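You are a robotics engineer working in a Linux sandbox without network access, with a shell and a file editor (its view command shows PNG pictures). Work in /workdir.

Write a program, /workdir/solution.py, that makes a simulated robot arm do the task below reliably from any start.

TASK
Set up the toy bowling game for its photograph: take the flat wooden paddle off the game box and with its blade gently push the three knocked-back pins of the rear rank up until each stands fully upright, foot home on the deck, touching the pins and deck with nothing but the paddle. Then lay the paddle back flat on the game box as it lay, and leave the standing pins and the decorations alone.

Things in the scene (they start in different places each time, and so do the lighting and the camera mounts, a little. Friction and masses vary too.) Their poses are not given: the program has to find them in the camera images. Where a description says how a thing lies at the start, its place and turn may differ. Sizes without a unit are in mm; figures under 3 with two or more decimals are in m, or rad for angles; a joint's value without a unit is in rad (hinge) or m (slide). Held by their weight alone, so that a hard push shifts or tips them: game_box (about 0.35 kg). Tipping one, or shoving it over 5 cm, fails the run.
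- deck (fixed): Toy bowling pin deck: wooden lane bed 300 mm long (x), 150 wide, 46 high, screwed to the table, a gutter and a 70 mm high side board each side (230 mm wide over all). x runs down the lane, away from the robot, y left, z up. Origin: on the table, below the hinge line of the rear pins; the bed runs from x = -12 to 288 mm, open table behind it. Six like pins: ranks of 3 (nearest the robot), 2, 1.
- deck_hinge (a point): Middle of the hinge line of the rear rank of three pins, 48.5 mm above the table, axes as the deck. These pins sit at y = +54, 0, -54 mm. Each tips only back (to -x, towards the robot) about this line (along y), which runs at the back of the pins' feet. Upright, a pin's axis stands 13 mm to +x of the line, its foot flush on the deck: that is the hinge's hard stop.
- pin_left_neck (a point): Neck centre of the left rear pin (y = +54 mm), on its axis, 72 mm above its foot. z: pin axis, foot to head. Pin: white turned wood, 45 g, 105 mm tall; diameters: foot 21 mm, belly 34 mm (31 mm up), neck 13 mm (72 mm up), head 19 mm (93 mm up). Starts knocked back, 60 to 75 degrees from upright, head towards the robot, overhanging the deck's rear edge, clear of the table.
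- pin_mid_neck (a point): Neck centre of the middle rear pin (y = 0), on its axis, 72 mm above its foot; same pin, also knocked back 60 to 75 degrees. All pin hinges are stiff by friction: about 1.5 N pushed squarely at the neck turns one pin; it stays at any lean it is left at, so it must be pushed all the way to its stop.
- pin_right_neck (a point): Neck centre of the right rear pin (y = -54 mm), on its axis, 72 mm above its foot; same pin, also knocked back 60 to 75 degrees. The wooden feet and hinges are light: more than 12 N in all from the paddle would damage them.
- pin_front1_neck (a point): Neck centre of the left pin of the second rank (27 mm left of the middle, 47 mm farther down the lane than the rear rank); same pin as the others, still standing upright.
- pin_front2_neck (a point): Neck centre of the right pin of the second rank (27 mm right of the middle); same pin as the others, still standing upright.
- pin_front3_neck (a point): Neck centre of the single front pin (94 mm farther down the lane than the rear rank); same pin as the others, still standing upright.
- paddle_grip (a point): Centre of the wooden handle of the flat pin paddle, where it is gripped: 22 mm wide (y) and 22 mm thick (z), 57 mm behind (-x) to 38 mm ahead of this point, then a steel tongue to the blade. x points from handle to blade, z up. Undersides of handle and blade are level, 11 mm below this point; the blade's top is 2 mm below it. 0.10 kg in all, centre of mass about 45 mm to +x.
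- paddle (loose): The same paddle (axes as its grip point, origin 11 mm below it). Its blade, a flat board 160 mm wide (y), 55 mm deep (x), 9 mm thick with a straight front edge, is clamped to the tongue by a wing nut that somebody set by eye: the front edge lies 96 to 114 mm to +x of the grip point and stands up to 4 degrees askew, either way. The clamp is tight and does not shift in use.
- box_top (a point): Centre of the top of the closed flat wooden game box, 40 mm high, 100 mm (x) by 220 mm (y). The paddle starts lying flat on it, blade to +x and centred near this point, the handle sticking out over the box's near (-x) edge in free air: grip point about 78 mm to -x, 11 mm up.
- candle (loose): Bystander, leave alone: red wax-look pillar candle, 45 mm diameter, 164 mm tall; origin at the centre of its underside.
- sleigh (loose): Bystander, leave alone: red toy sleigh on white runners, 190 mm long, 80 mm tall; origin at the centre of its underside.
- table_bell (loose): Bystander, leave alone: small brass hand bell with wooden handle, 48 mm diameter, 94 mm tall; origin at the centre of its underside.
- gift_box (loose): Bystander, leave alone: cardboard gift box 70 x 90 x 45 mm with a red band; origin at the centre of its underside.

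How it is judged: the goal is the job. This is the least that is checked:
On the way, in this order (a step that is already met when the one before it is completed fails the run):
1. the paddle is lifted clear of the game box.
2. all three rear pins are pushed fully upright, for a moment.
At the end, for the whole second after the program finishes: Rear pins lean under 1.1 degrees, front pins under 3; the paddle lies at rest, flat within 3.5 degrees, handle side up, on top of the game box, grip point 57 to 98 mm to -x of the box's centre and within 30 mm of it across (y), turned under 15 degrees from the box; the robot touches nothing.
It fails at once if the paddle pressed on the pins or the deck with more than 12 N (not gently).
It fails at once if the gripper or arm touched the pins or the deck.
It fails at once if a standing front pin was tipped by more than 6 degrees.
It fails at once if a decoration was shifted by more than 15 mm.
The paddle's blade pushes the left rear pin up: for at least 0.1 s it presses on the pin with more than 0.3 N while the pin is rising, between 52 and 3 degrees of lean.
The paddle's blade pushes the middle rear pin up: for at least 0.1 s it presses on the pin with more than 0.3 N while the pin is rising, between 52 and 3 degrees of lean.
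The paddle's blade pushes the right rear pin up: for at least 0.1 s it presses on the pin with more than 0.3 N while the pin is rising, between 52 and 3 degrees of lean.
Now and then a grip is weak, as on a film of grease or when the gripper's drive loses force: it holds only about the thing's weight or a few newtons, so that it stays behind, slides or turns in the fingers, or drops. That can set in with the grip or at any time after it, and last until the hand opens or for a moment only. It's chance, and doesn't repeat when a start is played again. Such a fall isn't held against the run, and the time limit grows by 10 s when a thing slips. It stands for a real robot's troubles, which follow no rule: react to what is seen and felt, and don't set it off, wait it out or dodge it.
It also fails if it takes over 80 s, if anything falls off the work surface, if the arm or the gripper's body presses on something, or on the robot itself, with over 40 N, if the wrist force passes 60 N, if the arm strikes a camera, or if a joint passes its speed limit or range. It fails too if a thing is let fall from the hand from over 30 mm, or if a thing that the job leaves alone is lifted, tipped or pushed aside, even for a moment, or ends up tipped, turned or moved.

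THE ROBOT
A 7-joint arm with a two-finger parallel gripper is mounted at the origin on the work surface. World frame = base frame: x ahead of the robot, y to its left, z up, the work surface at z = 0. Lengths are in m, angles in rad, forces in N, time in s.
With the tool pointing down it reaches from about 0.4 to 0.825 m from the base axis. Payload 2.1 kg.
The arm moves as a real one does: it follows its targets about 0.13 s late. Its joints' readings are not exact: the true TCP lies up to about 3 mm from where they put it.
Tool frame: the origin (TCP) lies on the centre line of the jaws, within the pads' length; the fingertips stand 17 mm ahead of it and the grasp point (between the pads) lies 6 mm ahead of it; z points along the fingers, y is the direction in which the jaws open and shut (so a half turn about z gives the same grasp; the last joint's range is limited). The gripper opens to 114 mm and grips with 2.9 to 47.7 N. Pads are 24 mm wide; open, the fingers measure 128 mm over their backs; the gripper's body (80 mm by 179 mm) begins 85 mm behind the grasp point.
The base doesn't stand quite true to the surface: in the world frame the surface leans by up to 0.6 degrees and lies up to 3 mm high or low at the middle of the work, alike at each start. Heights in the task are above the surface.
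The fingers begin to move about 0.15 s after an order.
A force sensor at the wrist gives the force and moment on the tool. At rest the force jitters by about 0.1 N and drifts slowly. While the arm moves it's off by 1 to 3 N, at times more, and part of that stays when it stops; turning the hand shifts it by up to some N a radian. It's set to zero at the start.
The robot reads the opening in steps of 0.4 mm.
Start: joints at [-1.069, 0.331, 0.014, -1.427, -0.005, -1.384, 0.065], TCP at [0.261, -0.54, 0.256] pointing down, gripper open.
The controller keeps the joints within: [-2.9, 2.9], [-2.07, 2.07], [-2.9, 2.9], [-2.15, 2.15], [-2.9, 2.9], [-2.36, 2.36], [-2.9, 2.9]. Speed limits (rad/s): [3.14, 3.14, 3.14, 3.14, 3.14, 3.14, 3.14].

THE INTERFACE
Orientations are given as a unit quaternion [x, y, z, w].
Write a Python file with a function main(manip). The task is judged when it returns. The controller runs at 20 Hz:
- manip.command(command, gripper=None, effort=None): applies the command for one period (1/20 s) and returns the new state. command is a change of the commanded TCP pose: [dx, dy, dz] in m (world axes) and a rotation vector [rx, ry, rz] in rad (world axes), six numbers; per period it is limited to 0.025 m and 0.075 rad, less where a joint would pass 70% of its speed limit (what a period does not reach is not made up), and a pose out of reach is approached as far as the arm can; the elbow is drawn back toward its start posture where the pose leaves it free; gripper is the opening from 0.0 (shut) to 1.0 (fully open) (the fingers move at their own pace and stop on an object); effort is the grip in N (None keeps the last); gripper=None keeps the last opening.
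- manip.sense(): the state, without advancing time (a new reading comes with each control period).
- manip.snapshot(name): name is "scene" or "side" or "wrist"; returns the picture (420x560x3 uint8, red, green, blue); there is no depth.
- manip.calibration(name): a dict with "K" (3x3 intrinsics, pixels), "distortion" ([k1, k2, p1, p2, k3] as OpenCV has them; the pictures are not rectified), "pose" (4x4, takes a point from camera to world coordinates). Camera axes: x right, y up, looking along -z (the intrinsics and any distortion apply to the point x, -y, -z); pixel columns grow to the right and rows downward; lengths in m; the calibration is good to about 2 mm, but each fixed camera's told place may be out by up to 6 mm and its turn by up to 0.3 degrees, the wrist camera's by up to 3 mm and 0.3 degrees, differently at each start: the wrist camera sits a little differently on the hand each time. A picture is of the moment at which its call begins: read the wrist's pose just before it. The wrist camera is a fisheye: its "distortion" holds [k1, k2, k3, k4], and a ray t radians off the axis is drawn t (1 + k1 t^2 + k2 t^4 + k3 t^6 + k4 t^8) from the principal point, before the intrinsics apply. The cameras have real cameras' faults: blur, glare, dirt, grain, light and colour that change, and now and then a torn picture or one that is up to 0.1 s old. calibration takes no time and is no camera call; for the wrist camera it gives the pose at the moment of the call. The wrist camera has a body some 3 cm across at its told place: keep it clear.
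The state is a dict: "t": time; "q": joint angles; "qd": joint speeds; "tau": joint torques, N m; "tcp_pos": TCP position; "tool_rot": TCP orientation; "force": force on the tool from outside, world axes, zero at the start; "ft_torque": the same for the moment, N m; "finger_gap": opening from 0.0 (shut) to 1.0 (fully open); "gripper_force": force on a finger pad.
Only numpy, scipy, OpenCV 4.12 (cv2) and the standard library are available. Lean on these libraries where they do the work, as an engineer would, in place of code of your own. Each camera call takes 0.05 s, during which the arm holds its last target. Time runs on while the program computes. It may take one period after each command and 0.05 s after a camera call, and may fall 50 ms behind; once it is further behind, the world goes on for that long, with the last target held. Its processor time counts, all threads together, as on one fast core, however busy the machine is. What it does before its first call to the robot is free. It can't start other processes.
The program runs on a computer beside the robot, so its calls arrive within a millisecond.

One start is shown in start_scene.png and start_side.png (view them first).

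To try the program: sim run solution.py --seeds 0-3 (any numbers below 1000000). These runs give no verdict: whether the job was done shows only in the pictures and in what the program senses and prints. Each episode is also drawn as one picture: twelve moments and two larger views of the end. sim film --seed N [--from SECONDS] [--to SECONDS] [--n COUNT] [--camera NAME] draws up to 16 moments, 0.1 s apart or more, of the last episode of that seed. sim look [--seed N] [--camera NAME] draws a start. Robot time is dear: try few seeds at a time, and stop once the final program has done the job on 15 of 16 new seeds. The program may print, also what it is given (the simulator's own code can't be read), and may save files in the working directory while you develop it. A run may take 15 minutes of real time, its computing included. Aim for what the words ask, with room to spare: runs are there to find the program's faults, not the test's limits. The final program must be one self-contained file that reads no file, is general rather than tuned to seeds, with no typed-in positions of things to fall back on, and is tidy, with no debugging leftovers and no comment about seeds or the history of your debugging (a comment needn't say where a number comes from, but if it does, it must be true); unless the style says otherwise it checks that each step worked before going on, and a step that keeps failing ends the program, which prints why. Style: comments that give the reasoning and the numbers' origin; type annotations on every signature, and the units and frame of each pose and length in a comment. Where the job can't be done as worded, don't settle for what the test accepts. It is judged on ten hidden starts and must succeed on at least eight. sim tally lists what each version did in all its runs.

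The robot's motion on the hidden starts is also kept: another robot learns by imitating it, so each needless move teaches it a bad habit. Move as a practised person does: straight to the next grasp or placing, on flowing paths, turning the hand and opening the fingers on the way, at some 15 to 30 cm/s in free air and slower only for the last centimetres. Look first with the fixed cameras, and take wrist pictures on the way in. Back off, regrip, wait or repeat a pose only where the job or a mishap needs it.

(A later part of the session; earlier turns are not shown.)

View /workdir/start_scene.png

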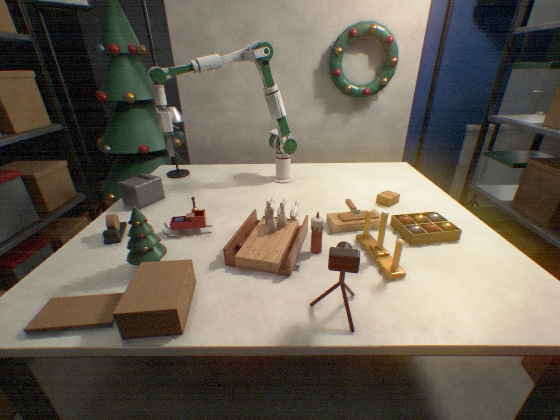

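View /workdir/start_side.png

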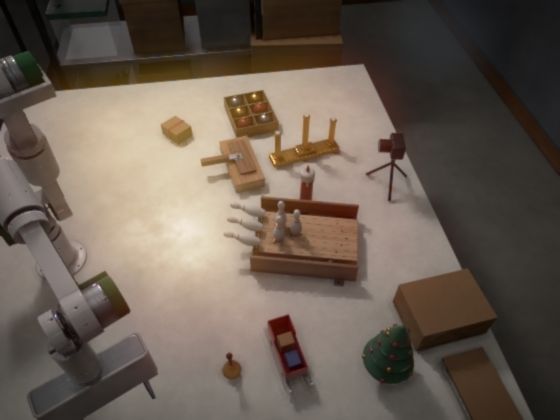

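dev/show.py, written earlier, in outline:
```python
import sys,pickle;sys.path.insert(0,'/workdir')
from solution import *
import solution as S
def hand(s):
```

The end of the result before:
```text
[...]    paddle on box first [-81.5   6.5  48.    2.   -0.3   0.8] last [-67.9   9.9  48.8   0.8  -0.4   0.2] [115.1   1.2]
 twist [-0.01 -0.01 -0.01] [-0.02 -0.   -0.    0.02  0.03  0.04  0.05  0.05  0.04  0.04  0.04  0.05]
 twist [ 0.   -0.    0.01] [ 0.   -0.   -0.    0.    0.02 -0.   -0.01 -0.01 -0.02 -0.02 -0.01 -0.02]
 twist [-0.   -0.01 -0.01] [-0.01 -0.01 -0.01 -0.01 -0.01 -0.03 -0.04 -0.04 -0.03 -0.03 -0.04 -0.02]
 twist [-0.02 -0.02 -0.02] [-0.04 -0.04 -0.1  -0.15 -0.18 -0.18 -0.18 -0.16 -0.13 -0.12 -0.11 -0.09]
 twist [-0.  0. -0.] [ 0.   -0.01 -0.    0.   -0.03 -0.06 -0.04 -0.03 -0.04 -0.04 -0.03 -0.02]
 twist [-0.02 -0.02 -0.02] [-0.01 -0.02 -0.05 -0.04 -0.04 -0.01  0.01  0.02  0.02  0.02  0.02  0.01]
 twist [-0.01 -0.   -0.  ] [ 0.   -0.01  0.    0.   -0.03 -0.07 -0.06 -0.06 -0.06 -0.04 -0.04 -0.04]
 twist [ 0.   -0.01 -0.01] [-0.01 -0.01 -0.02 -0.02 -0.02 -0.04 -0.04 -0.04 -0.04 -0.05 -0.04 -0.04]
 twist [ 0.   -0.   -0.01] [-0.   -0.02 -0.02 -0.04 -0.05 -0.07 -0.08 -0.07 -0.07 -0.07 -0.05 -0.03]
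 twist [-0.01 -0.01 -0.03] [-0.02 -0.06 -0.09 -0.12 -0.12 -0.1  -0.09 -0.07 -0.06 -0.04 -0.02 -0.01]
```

```bash
cd /workdir; python3 dev/show.py 10 5.0 9.3 | cut -c1-170 | grep -v raise_pi; cat > dev/t7.py <<'E'
from show import *
P=[]
for k,n in((10,8),(7,3),(9,3),(14,1)):
    log,pics=pickle.load(open(f'/workdir/data/s{k}.pkl','rb'));P+=[p for p in pics if p['cam']=='wrist'][:n]
sheet(P,'/workdir/pics/a.png',5)
E
python3 dev/t7.py
```

View /workdir/pics/a.png

```text
0.10  deck_shape [ 697.6 -114.4   -0.    -8.4   -0.    -0. ] [64.7 65.6 66. ] 0.65
0.10  deck_shape [ 697.5 -114.5   -0.    -8.3   -0.    -0. ] [65.7 65.3 66. ] 0.66
0.10  deck_shape [ 743.4 -122.6   -0.    -8.1    0.     0. ] [68.8 70.4 71.1] 0.38
0.10  box_with_handle_shape [487.2 249.7  -0.   20.    0.   -0. ] [] 0.73
0.10  box_with_handle_shape [486.3 252.5  -0.   20.7   0.   -0. ] [] 0.74
0.10  box_with_handle_shape [487.4 249.3   0.   19.9   0.   -0. ] [] 0.71
3.92 pick_up box_shape [488.1 232.5  -1.3  21.2   0.1  -0.1] [] 0.91
3.92 pick_up paddle in hand [ -7.5  -2.6 -78.7  -0.2   0.1   0.2] [109.5   1.8] edge W [511.1 251.8  39.3  21.7  -0.1   0.2] 0.62
4.72 pick_up box_shape [488.1 232.2  -2.2  21.3   0.    0.4] [] 0.87
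4.72 pick_up paddle in hand [-0.6 -1.3  2.8 -0.7 -0.3  0.6] [110.4   2.1] edge W [512.5 250.5  46.   21.3  -0.5   0.6] 0.56
5.17 pick_up paddle in hand [ 4.2 -0.3 10.  -0.2 -0.5  0.6] [108.9   2. ] edge W [513.2 250.4  53.4  21.3  -0.5   0.5] 0.46
5.17 pick_up box_shape [488.1 232.3  -2.1  21.3  -0.    0.3] [] 0.88
5.77 carry_to paddle in hand [ 3.9  0.7  9.6  1.2 -1.3  0.9] [107.5   1.6] edge W [511.1 212.3  87.2  18.3  -1.4   0.4] 0.31
5.77 carry_to paddle in hand [  5.2   1.6   3.9   0.6 -26.1   0.8] [107.    3.4] edge W [501.7 211.  126.3  20.1 -26.2  -1.3] 0.34
5.77 carry_to paddle in hand [12.2  0.1 21.8  2.1 -8.9  0.6] [109.   3.] edge W [518.7 216.9 113.8  20.8  -9.   -0.3] 0.36
5.82 carry_to paddle in hand [ 4.2 -0.2  9.7  0.5  2.   0.8] [108.6   1.7] edge W [512.  199.9  82.2  16.9   2.    0.4] 0.35
5.82 carry_to paddle in hand [ 11.3   1.4  10.6  -0.9 -26.    0.9] [109.2   2.7] edge W [509.6 199.4 134.9  16.9 -26.   -1. ] 0.25
5.82 carry_to paddle in hand [30.8  2.7 -5.8  2.3 63.9  0.7] [108.6   2.2] edge W [476.4 193.8 -26.   20.9  63.8   4.1] 0.43
6.12 recover box_shape [487.9 230.6   0.6  21.   -0.2  -0.2] [] 0.71
6.12 recover paddle in hand [4.2 0.  9.7 0.5 2.1 0.9] [109.2   1.7] edge W [510.9 200.3  81.7  16.9   2.    0.5] 0.33
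6.12 recover paddle in hand [ 12.5   1.4  10.9  -1.  -26.7   0.8] [109.    2.7] edge W [508.5 199.6 136.   17.  -26.7  -1. ] 0.26
6.12 recover paddle in hand [ 31.1   3.3 -15.4   2.9  63.8   0.7] [109.5   2.1] edge W [475.3 195.2 -36.7  21.6  63.8   4.1] 0.43
9.02 let_go paddle in hand [  9.6  13.2  -2.1  -5.3 -18.    2.6] [110.8   2. ] edge W [437.2 174.5   3.6  12.2   0.5   0.2] 0.57
9.67 pick_up paddle in hand [  2.7   6.1  -7.    1.2 -15.8   0.3] [112.7   0.9] edge W [436.6 177.9   2.6  12.3   0.8   0.4] 0.49
10.12 pick_up paddle in hand [  4.2   1.3  -8.5   1.2 -15.7   0.5] [111.9  -3.2] edge W [437.4 178.7   4.3   9.3   0.7   0.8] 0.70
10.62 carry_to paddle in hand [  4.2   1.5  -8.9   1.  -15.8   0.8] [112.   -3.3] edge W [437.5 174.3  36.9   8.7   0.4   0.8] 0.74
11.57 carry_to paddle in hand [  4.    1.5  -9.3   1.1 -15.7   0.6] [112.1  -3.1] edge W [482.8  -4.6  78.7  -3.    0.1  -0.3] 0.76
17.27 check_pi paddle in hand [  1.9   1.8 -11.4   0.1 -16.4   0.6] [114.4  -2.9] edge W [ 687.1 -114.4  135.3   -7.9   -0.9   -0. ] 0.78
17.27 check_pi deck_shape [ 696.5 -115.    -7.1   -7.6    0.5    0.7] [-0.5 -0.3 -0.2] 0.82
18.57 put_back paddle in hand [  1.5   1.7 -11.7   0.1 -16.4   0.6] [114.8  -2.7] edge W [587.5  67.6 117.4   4.5  -0.3   0.3] 0.77
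19.57 put_back paddle in hand [  1.4   1.9 -12.    0.3 -16.3   0.7] [114.9  -3. ] edge W [523.  240.3  75.8  15.8   0.2   0.8] 0.58
21.52 check_la box_shape [488.3 233.   -1.5  21.4   0.3   0.3] [] 0.96
21.52 check_la paddle in hand [ 21.8   2.4 -69.9  -0.4 -16.7   0.6] [113.9  -3.1] edge W [528.9 251.1  44.9  15.5  -0.4   0.3] 0.57
5.02 pick_up [406.8 213.3  42.4  19.7   0.   -0. ] [ 0.  -0.1  0.5] F [-0.1 -0.9 -0.2] M [3.4 0.3 1.9] 38.8 0.0 q4 -2.08
5.07 pick_up [406.5 212.5  42.9  19.5   0.   -0. ] [ 0.  -0.1  0.4] F [ 0.5 -1.4 -0.5] M [3.  0.5 1.6] 32.0 0.0 q4 -2.08
5.12 pick_up [406.6 212.1  43.7  19.4   0.   -0.1] [ 0.  -0.   0.3] F [-0.2 -0.9 -1.3] M [-3.4 -1.2  0.9] 25.1 0.4 q4 -2.08
5.17 pick_up [406.8 211.9  44.4  19.5  -0.   -0.1] [ 0.  -0.   0.2] F [-0.3 -0.7 -1.1] M [2.7 3.6 1.9] 21.7 47.6 q4 -2.08
5.27 carry_to [406.2 211.2  45.5  19.5   0.1  -0.1] [-0.  -0.   1.2] F [-0.1 -1.  -1.2] M [-0.8  9.3  1.7] 21.7 47.6 q4 -2.08
5.32 carry_to [406.6 211.3  46.1  19.4   0.   -0.1] [-0.1 -0.2  2.4] F [ 0.9 -1.2 -1.5] M [1.8 5.1 2.4] 21.7 47.6 q4 -2.07
5.37 carry_to [407.1 211.5  47.6  19.3  -0.   -0.1] [-0.3 -1.1  4.2] F [ 0.7 -0.4 -2.2] M [3.8 4.4 1.5] 21.7 47.6 q4 -2.07
5.42 carry_to [407.3 211.3  50.1  19.3  -0.   -0.1] [-0.6 -2.6  4.9] F [ 1.  -0.4 -3.1] M [2.5 5.7 2.1] 21.7 47.6 q4 -2.07
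5.47 carry_to [407.4 210.4  53.8  19.3   0.   -0.2] [-1.  -4.3  4.6] F [ 0.1 -1.1 -1.6] M [5.3 4.9 1.9] 21.7 47.6 q4 -2.06
5.52 carry_to [407.6 208.5  58.2  19.   -0.   -0.2] [-1.3 -6.2  4.1] F [ 0.5  0.5 -1.4] M [5.6 6.6 2.9] 21.7 47.6 q4 -2.06
5.57 carry_to [408.1 205.5  62.7  18.5  -0.2  -0.2] [-1.4 -7.5  3.3] F [-0.1  0.2 -1. ] M [5.7 6.  1.9] 21.7 47.6 q4 -2.06
5.62 carry_to [407.8 200.4  67.2  17.9  -0.2  -0.3] [-1.4 -8.2  2.5] F [-0.3  1.  -1.2] M [5.1 4.9 1.5] 21.7 47.6 q4 -2.06
5.67 carry_to [406.6 193.8  71.6  17.2  -0.   -0.4] [-1.4 -8.7  1.8] F [ 0.8  0.2 -0.6] M [3.9 5.2 0.9] 21.7 47.6 q4 -2.06
5.72 carry_to [405.7 186.6  74.8  16.4  -0.1  -0.4] [-1.3 -9.1  1.3] F [ 0.6 -0.5 -0.6] M [6.7 5.6 1.5] 21.7 47.6 q4 -2.06
5.77 carry_to [404.9 178.5  76.8  15.5  -0.1  -0.4] [-1.1 -9.3  0.9] F [ 0.2  0.2 -1.6] M [4.3 4.8 1.8] 21.7 47.6 q4 -2.07
5.92 recover [400.4 152.9  79.   12.8   0.5  -0.8] [ 4.6 13.8 -0.6] F [-0.2 -2.5 -0.2] M [-20.9  12.7   2.3] 21.7 47.6 q4 -2.09
5.97 recover [402.1 153.6  79.   13.2   0.3  -0.9] [0. 0. 0.] F [ 0.  -0.5  0.2] M [-9.2 -4.7  2.2] 21.7 47.6 q4 -2.08
6.02 recover [401.6 160.4  78.2  13.6   0.2  -0.6] [0. 0. 0.] F [ 0.4 -0.8 -0.8] M [-14.3  -5.5   2.3] 21.7 47.6 q4 -2.08
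6.07 recover [400.9 166.5  77.9  14.4   0.2  -0.5] [0. 0. 0.] F [-0.2 -1.1 -0.4] M [-10.3  -2.6   1.8] 21.7 47.6 q4 -2.08
6.12 recover [401.9 169.4  77.9  14.7  -0.   -0.4] [0. 0. 0.] F [ 0.3 -1.7 -1.6] M [-4.6 -0.2  5.7] 21.7 47.6 q4 -2.08
6.22 lay_down [403.8 171.   77.9  14.6  -0.3  -0.4] [-0.4 -0.1  0.1] F [-0.1 -1.1 -1.3] M [0.7 2.4 0.7] 21.7 47.6 q4 -2.08
6.27 lay_down [403.6 171.1  77.9  14.7  -0.2  -0.4] [-1.1 -0.3  0.4] F [ 0.1 -1.1 -1.5] M [4.4 4.3 0.7] 21.7 47.6 q4 -2.07
6.32 lay_down [402.9 170.4  78.   14.7   0.2  -0.4] [-1.9 -0.5  0.7] F [ 1.1 -1.1 -2.2] M [1.9 3.3 1.8] 21.7 47.6 q4 -2.07
6.37 lay_down [401.3 169.6  78.4  14.7   0.8  -0.5] [-2.6 -0.6  0.9] F [ 0.3 -0.6 -2.1] M [2.5 3.5 0. ] 21.7 47.6 q4 -2.07
6.42 lay_down [399.3 168.7  79.   14.7   1.8  -0.5] [-2.7 -0.7  1. ] F [ 0.2 -1.  -1.9] M [2.5 4.7 2.3] 21.7 47.6 q4 -2.06
6.47 lay_down [397.2 168.3  79.7  14.7   2.8  -0.4] [-2.7 -0.7  1. ] F [-0.1 -1.  -0.2] M [1.  3.5 2.6] 21.7 47.6 q4 -2.05
6.52 lay_down [395.4 168.5  80.5  14.8   3.9  -0.4] [-2.7 -0.7  1. ] F [ 0.4 -0.8 -1.3] M [2.1 4.2 1.4] 21.7 47.6 q4 -2.04
6.57 lay_down [393.  168.3  81.5  14.8   5.1  -0.3] [-2.7 -0.7  1. ] F [-0.5 -0.8 -1.7] M [ 5.8 -0.8  2.6] 21.7 47.6 q4 -2.02
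6.62 lay_down [390.1 167.7  82.4  14.9   6.5  -0.3] [-2.7 -0.7  1. ] F [ 0.  -0.1 -1.1] M [ 5.4 -2.2  2. ] 21.7 47.6 q4 -2.01
6.67 lay_down [387.3 167.1  83.3  14.9   7.8  -0.3] [-2.7 -0.7  1. ] F [ 0.7 -1.9 -1.6] M [ 6.3 -4.5  1. ] 21.7 47.6 q4 -2.00
6.72 lay_down [384.5 166.5  84.2  14.9   9.2  -0.2] [-2.7 -0.7  1. ] F [ 0.8 -0.8 -0.2] M [ 5.9 -6.   1.6] 21.7 47.6 q4 -1.99
6.77 lay_down [381.7 165.8  85.2  14.9  10.6  -0.2] [-2.7 -0.7  1. ] F [-0.2 -1.  -1. ] M [ 6.7 -8.1  1.6] 21.7 47.6 q4 -1.98
6.82 lay_down [378.8 165.1  86.1  15.   11.9  -0.1] [-2.7 -0.7  1. ] F [ 0.2 -0.8 -0.6] M [ 6.8 -9.   1.6] 21.7 47.6 q4 -1.96
6.87 lay_down [376.  164.4  87.1  15.   13.3  -0.1] [-2.6 -0.6  0.9] F [-0.2 -0.5 -0. ] M [  6.1 -11.5   0.3] 21.7 47.6 q4 -1.95
6.92 lay_down [373.3 163.8  88.   15.   14.6  -0.1] [-1.9 -0.5  0.7] F [ 0.6 -0.7 -0.7] M [  7.9 -12.1   1.2] 21.7 47.6 q4 -1.94
6.97 lay_down [370.9 163.2  88.8  15.   15.8  -0. ] [-1.1 -0.3  0.4] F [ 0.6 -0.9 -1. ] M [  7.5 -13.    1.3] 21.7 47.6 q4 -1.93
7.02 lay_down [369.  162.7  89.4  15.   16.8  -0. ] [-0.4 -0.1  0.1] F [ 0.3 -0.4 -1.3] M [  7.6 -13.9   1.5] 21.7 47.6 q4 -1.93
7.07 let_go [367.5 162.2  89.9  15.   17.4   0. ] [ 0.   0.  -0.7] F [ 0.7 -0.7 -1.3] M [  8.7 -15.2   0.7] 21.7 47.6 q4 -1.92
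7.12 let_go [366.7 161.7  90.1  14.9  17.8   0. ] [ 0.   0.  -1.7] F [ 0.2 -0.7 -1.1] M [  9.2 -15.5   0.7] 21.7 47.6 q4 -1.92
7.17 let_go [366.5 160.9  89.7  14.8  18.    0. ] [ 0.   0.  -0.7] F [ 0.3 -1.  -1.7] M [  8.3 -16.8   0.8] 21.7 47.6 q4 -1.92
7.22 let_go [366.3 160.3  89.   14.7  18.2  -0. ] [0. 0. 0.] F [ 0.5 -1.  -1.4] M [  8.6 -19.3   1.4] 22.1 2.9 q4 -1.92
7.27 let_go [366.2 159.9  88.5  14.7  18.2   0. ] [0. 0. 0.] F [ 0.3 -1.3 -0.2] M [ 11.3 -21.9  -0.4] 22.1 2.9 q4 -1.92
7.32 let_go [366.1 159.9  88.3  14.7  18.3   0. ] [0. 0. 0.] F [ 0.2 -0.7  0.2] M [ 15.6 -20.6   0.6] 22.1 2.9 q4 -1.92
7.37 let_go [366.1 159.9  88.2  14.7  18.3   0. ] [-0.7 -0.2 -0.6] F [ 0.1 -0.6  0.2] M [ 15.1 -19.7   1.1] 22.1 2.9 q4 -1.92
7.42 let_go [366.  159.8  88.2  14.7  18.3   0. ] [-1.9 -0.5 -1.5] F [ 0.2 -0.5  0.1] M [ 16.2 -22.9  -0.3] 22.1 2.9 q4 -1.92
7.47 let_go [366.  159.9  88.1  14.7  18.2   0. ] [-3.2 -0.8 -2.6] F [ 0.1 -0.3  0.7] M [  8.9 -15.5   1.9] 22.1 2.9 q4 -1.92
7.52 let_go [365.3 159.9  86.5  14.7  18.1   0. ] [-3.7 -1.  -3.2] F [ 0.7 -0.6  1.2] M [ 17.  -30.   -1.5] 22.1 2.9 q4 -1.92
7.57 let_go [362.3 159.2  83.7  14.7  18.2   0. ] [-3.6 -0.9 -3.3] F [-0.2 -0.3  0. ] M [ 16.3 -25.6  -0.4] 22.1 2.9 q4 -1.93
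7.62 let_go [358.5 158.2  80.4  14.7  18.3  -0. ] [-3.4 -0.9 -3.4] F [ 0.3 -0.9  0.5] M [ 15.6 -24.3  -0.2] 22.1 2.9 q4 -1.94
7.67 let_go [354.6 157.2  77.1  14.7  18.4  -0. ] [-3.3 -0.8 -3.6] F [ 1.4 -1.2  0.1] M [ 15.7 -24.1  -0.2] 22.5 2.9 q4 -1.95
7.72 let_go [351.  156.2  73.8  14.7  18.4  -0. ] [-3.1 -0.8 -3.7] F [ 0.2 -1.4  0.4] M [ 14.9 -23.6   0.3] 22.5 2.9 q4 -1.96
7.77 let_go [347.5 155.3  70.3  14.7  18.4  -0. ] [-2.9 -0.8 -3.9] F [ 0.2 -1.2  0.2] M [ 14.8 -23.9  -0.4] 22.5 2.9 q4 -1.97
7.82 let_go [344.2 154.4  66.7  14.7  18.4  -0. ] [-2.8 -0.7 -4. ] F [ 0.6 -0.5  0.4] M [ 15.9 -23.8  -0.1] 22.5 2.9 q4 -1.99
7.87 let_go [341.1 153.6  63.   14.7  18.4  -0. ] [-2.6 -0.7 -4.2] F [ 0.5 -1.   0. ] M [ 14.9 -24.4   0.1] 22.1 2.9 q4 -2.00
7.92 let_go [338.3 152.9  59.5  14.7  18.3  -0. ] [-2.4 -0.6 -4.3] F [ 0.2 -2.3  0.4] M [ 13.9 -23.1  -0.1] 22.1 2.9 q4 -2.01
7.97 let_go [335.9 152.3  56.   14.7  18.3   0. ] [-2.2 -0.6 -4.4] F [-0.4 -2.1  0.5] M [ 14.1 -21.4   0.3] 22.1 2.9 q4 -2.02
8.02 let_go [333.7 151.8  52.1  14.7  18.2   0. ] [-2.  -0.5 -4.5] F [ 0.1 -1.7 -0.8] M [ 14.5 -24.   -0.4] 22.1 2.9 q4 -2.02
8.07 let_go [331.4 151.2  47.8  14.7  18.2   0. ] [-1.7 -0.5 -4.6] F [ 0.3 -1.4 -0.3] M [ 14.5 -22.8  -0.3] 22.1 2.9 q4 -2.03
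8.12 let_go [329.4 150.6  43.3  14.7  18.2   0. ] [-1.5 -0.4 -4.7] F [-0.2  0.7  0.2] M [ 14.7 -23.7  -0.4] 22.1 2.9 q4 -2.04
8.17 let_go [327.5 150.1  38.6  14.7  18.2   0. ] [-1.3 -0.3 -4.7] F [0.  0.4 0.5] M [ 14.5 -22.7   0.1] 22.1 2.9 q4 -2.05
8.22 let_go [325.8 149.7  33.8  14.7  18.3   0. ] [-1.1 -0.3 -4.8] F [-1.8 -0.4  0.2] M [ 15.4 -23.7  -0.8] 22.1 2.9 q4 -2.06
8.27 let_go [324.3 149.3  28.9  14.7  18.3   0. ] [-0.9 -0.2 -4.8] F [-0.2  0.  -0. ] M [ 14.8 -21.1   1.6] 22.5 2.9 q4 -2.06
8.32 let_go [322.8 148.8  24.   14.5  18.3  -0.1] [-0.7 -0.2 -4.9] F [-0.2 -0.3  0.7] M [  7.5 -16.    0.7] 22.1 2.9 q4 -2.07
8.37 let_go [321.8 148.5  19.   14.5  18.4  -0.1] [-0.6 -0.1 -4.9] F [-0.9 -0.3 -0.7] M [  6.6 -19.    0.9] 22.1 2.9 q4 -2.07
8.42 let_go [321.  148.2  14.1  14.7  18.4  -0. ] [-0.4 -0.1 -4.2] F [-1.  -0.7  0.2] M [ 10.2 -20.6   0.4] 22.1 2.9 q4 -2.08
8.47 let_go [320.9 148.2  12.3  14.8  18.6  -0. ] [-0.2 -0.1 -2.4] F [ 1.4  0.  17.6] M [11.4 55.4 -6. ] 22.1 10.5 q4 -2.08
8.52 let_go [320.9 148.2  11.9  14.9  18.8  -0.1] [-0.1 -0.  -1. ] F [ 0.7 -0.2 40.9] M [-20.3 220.3  -9.4] 22.1 23.5 q4 -2.07
8.57 let_go [320.9 148.2  11.8  14.9  18.8  -0. ] [0. 0. 0.] F [-1.3 -0.6 45.7] M [-36.5 278.3  -7.2] 22.1 25.8 q4 -2.07
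8.62 let_go [321.  148.2  11.8  14.8  18.8   0. ] [0. 0. 0.] F [-3.3 -0.6 44.1] M [-36.3 306.1  -7.8] 22.1 24.7 q4 -2.07
8.67 let_go [320.9 148.2  11.8  14.8  18.7   0. ] [0. 0. 0.] F [-3.5 -0.9 46.2] M [-44.1 324.3  -7.2] 22.1 25.8 q4 -2.07
8.72 let_go [321.  148.2  11.8  14.8  18.7   0.1] [0. 0. 0.] F [-4.2 -1.  45.1] M [-43.7 322.3  -4.9] 21.7 65.2 q4 -2.07
8.77 let_go [321.  148.2  11.8  14.8  18.7   0.1] [0. 0. 0.] F [-4.  -1.  46.7] M [-42.3 328.1  -6.2] 21.7 65.8 q4 -2.07
8.82 let_go [321.  148.2  11.8  14.8  18.7   0.1] [0. 0. 0.] F [-3.7 -0.9 46.9] M [-41.5 328.1  -5.8] 21.7 66.0 q4 -2.07
8.87 let_go [321.2 147.4  11.8  14.9  18.7  -0. ] [0. 0. 0.] F [-3.8 -1.7 45.9] M [-64.  323.8   4.2] 24.7 23.1 q4 -2.07
8.92 let_go [322.  144.7  11.8  15.1  18.7  -0.3] [0. 0. 0.] F [-4.7 -1.9 43.9] M [-57.5 332.1  11.4] 30.1 22.4 q4 -2.07
8.97 let_go [322.8 141.8  11.8  14.9  18.7  -0.4] [0. 0. 0.] F [-3.5 -5.4 44.3] M [-103.5  322.1   33.9] 36.5 22.4 q4 -2.07
9.02 let_go [323.6 138.7  11.9  14.9  18.7  -0.7] [0. 0. 0.] F [-1.6 -9.5 47. ] M [-172.4  312.    63. ] 43.0 23.3 q4 -2.07
9.12 pick_up [325.2 132.8  12.1  14.8  18.7  -1.2] [0.3 0.2 0.5] F [  1.7 -16.8  48. ] M [-270.9  272.8  103.4] 55.9 24.0 q4 -2.07
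9.17 pick_up [325.4 131.6  12.2  14.7  18.7  -1.3] [0.8 0.5 1.6] F [  1.6 -16.5  48.2] M [-276.   263.1  104.6] 58.6 24.0 q4 -2.07
9.22 pick_up [325.5 131.1  12.2  14.5  18.6  -1.3] [1.  0.6 1.9] F [  1.2 -15.9  46.5] M [-251.3  268.5   99.4] 59.4 23.5 q4 -2.07
9.27 pick_up [325.2 130.9  12.3  14.1  18.6  -1.3] [1.  0.6 1.9] F [  1.4 -15.4  44.1] M [-234.8  239.    92.8] 59.7 22.3 q4 -2.08
```

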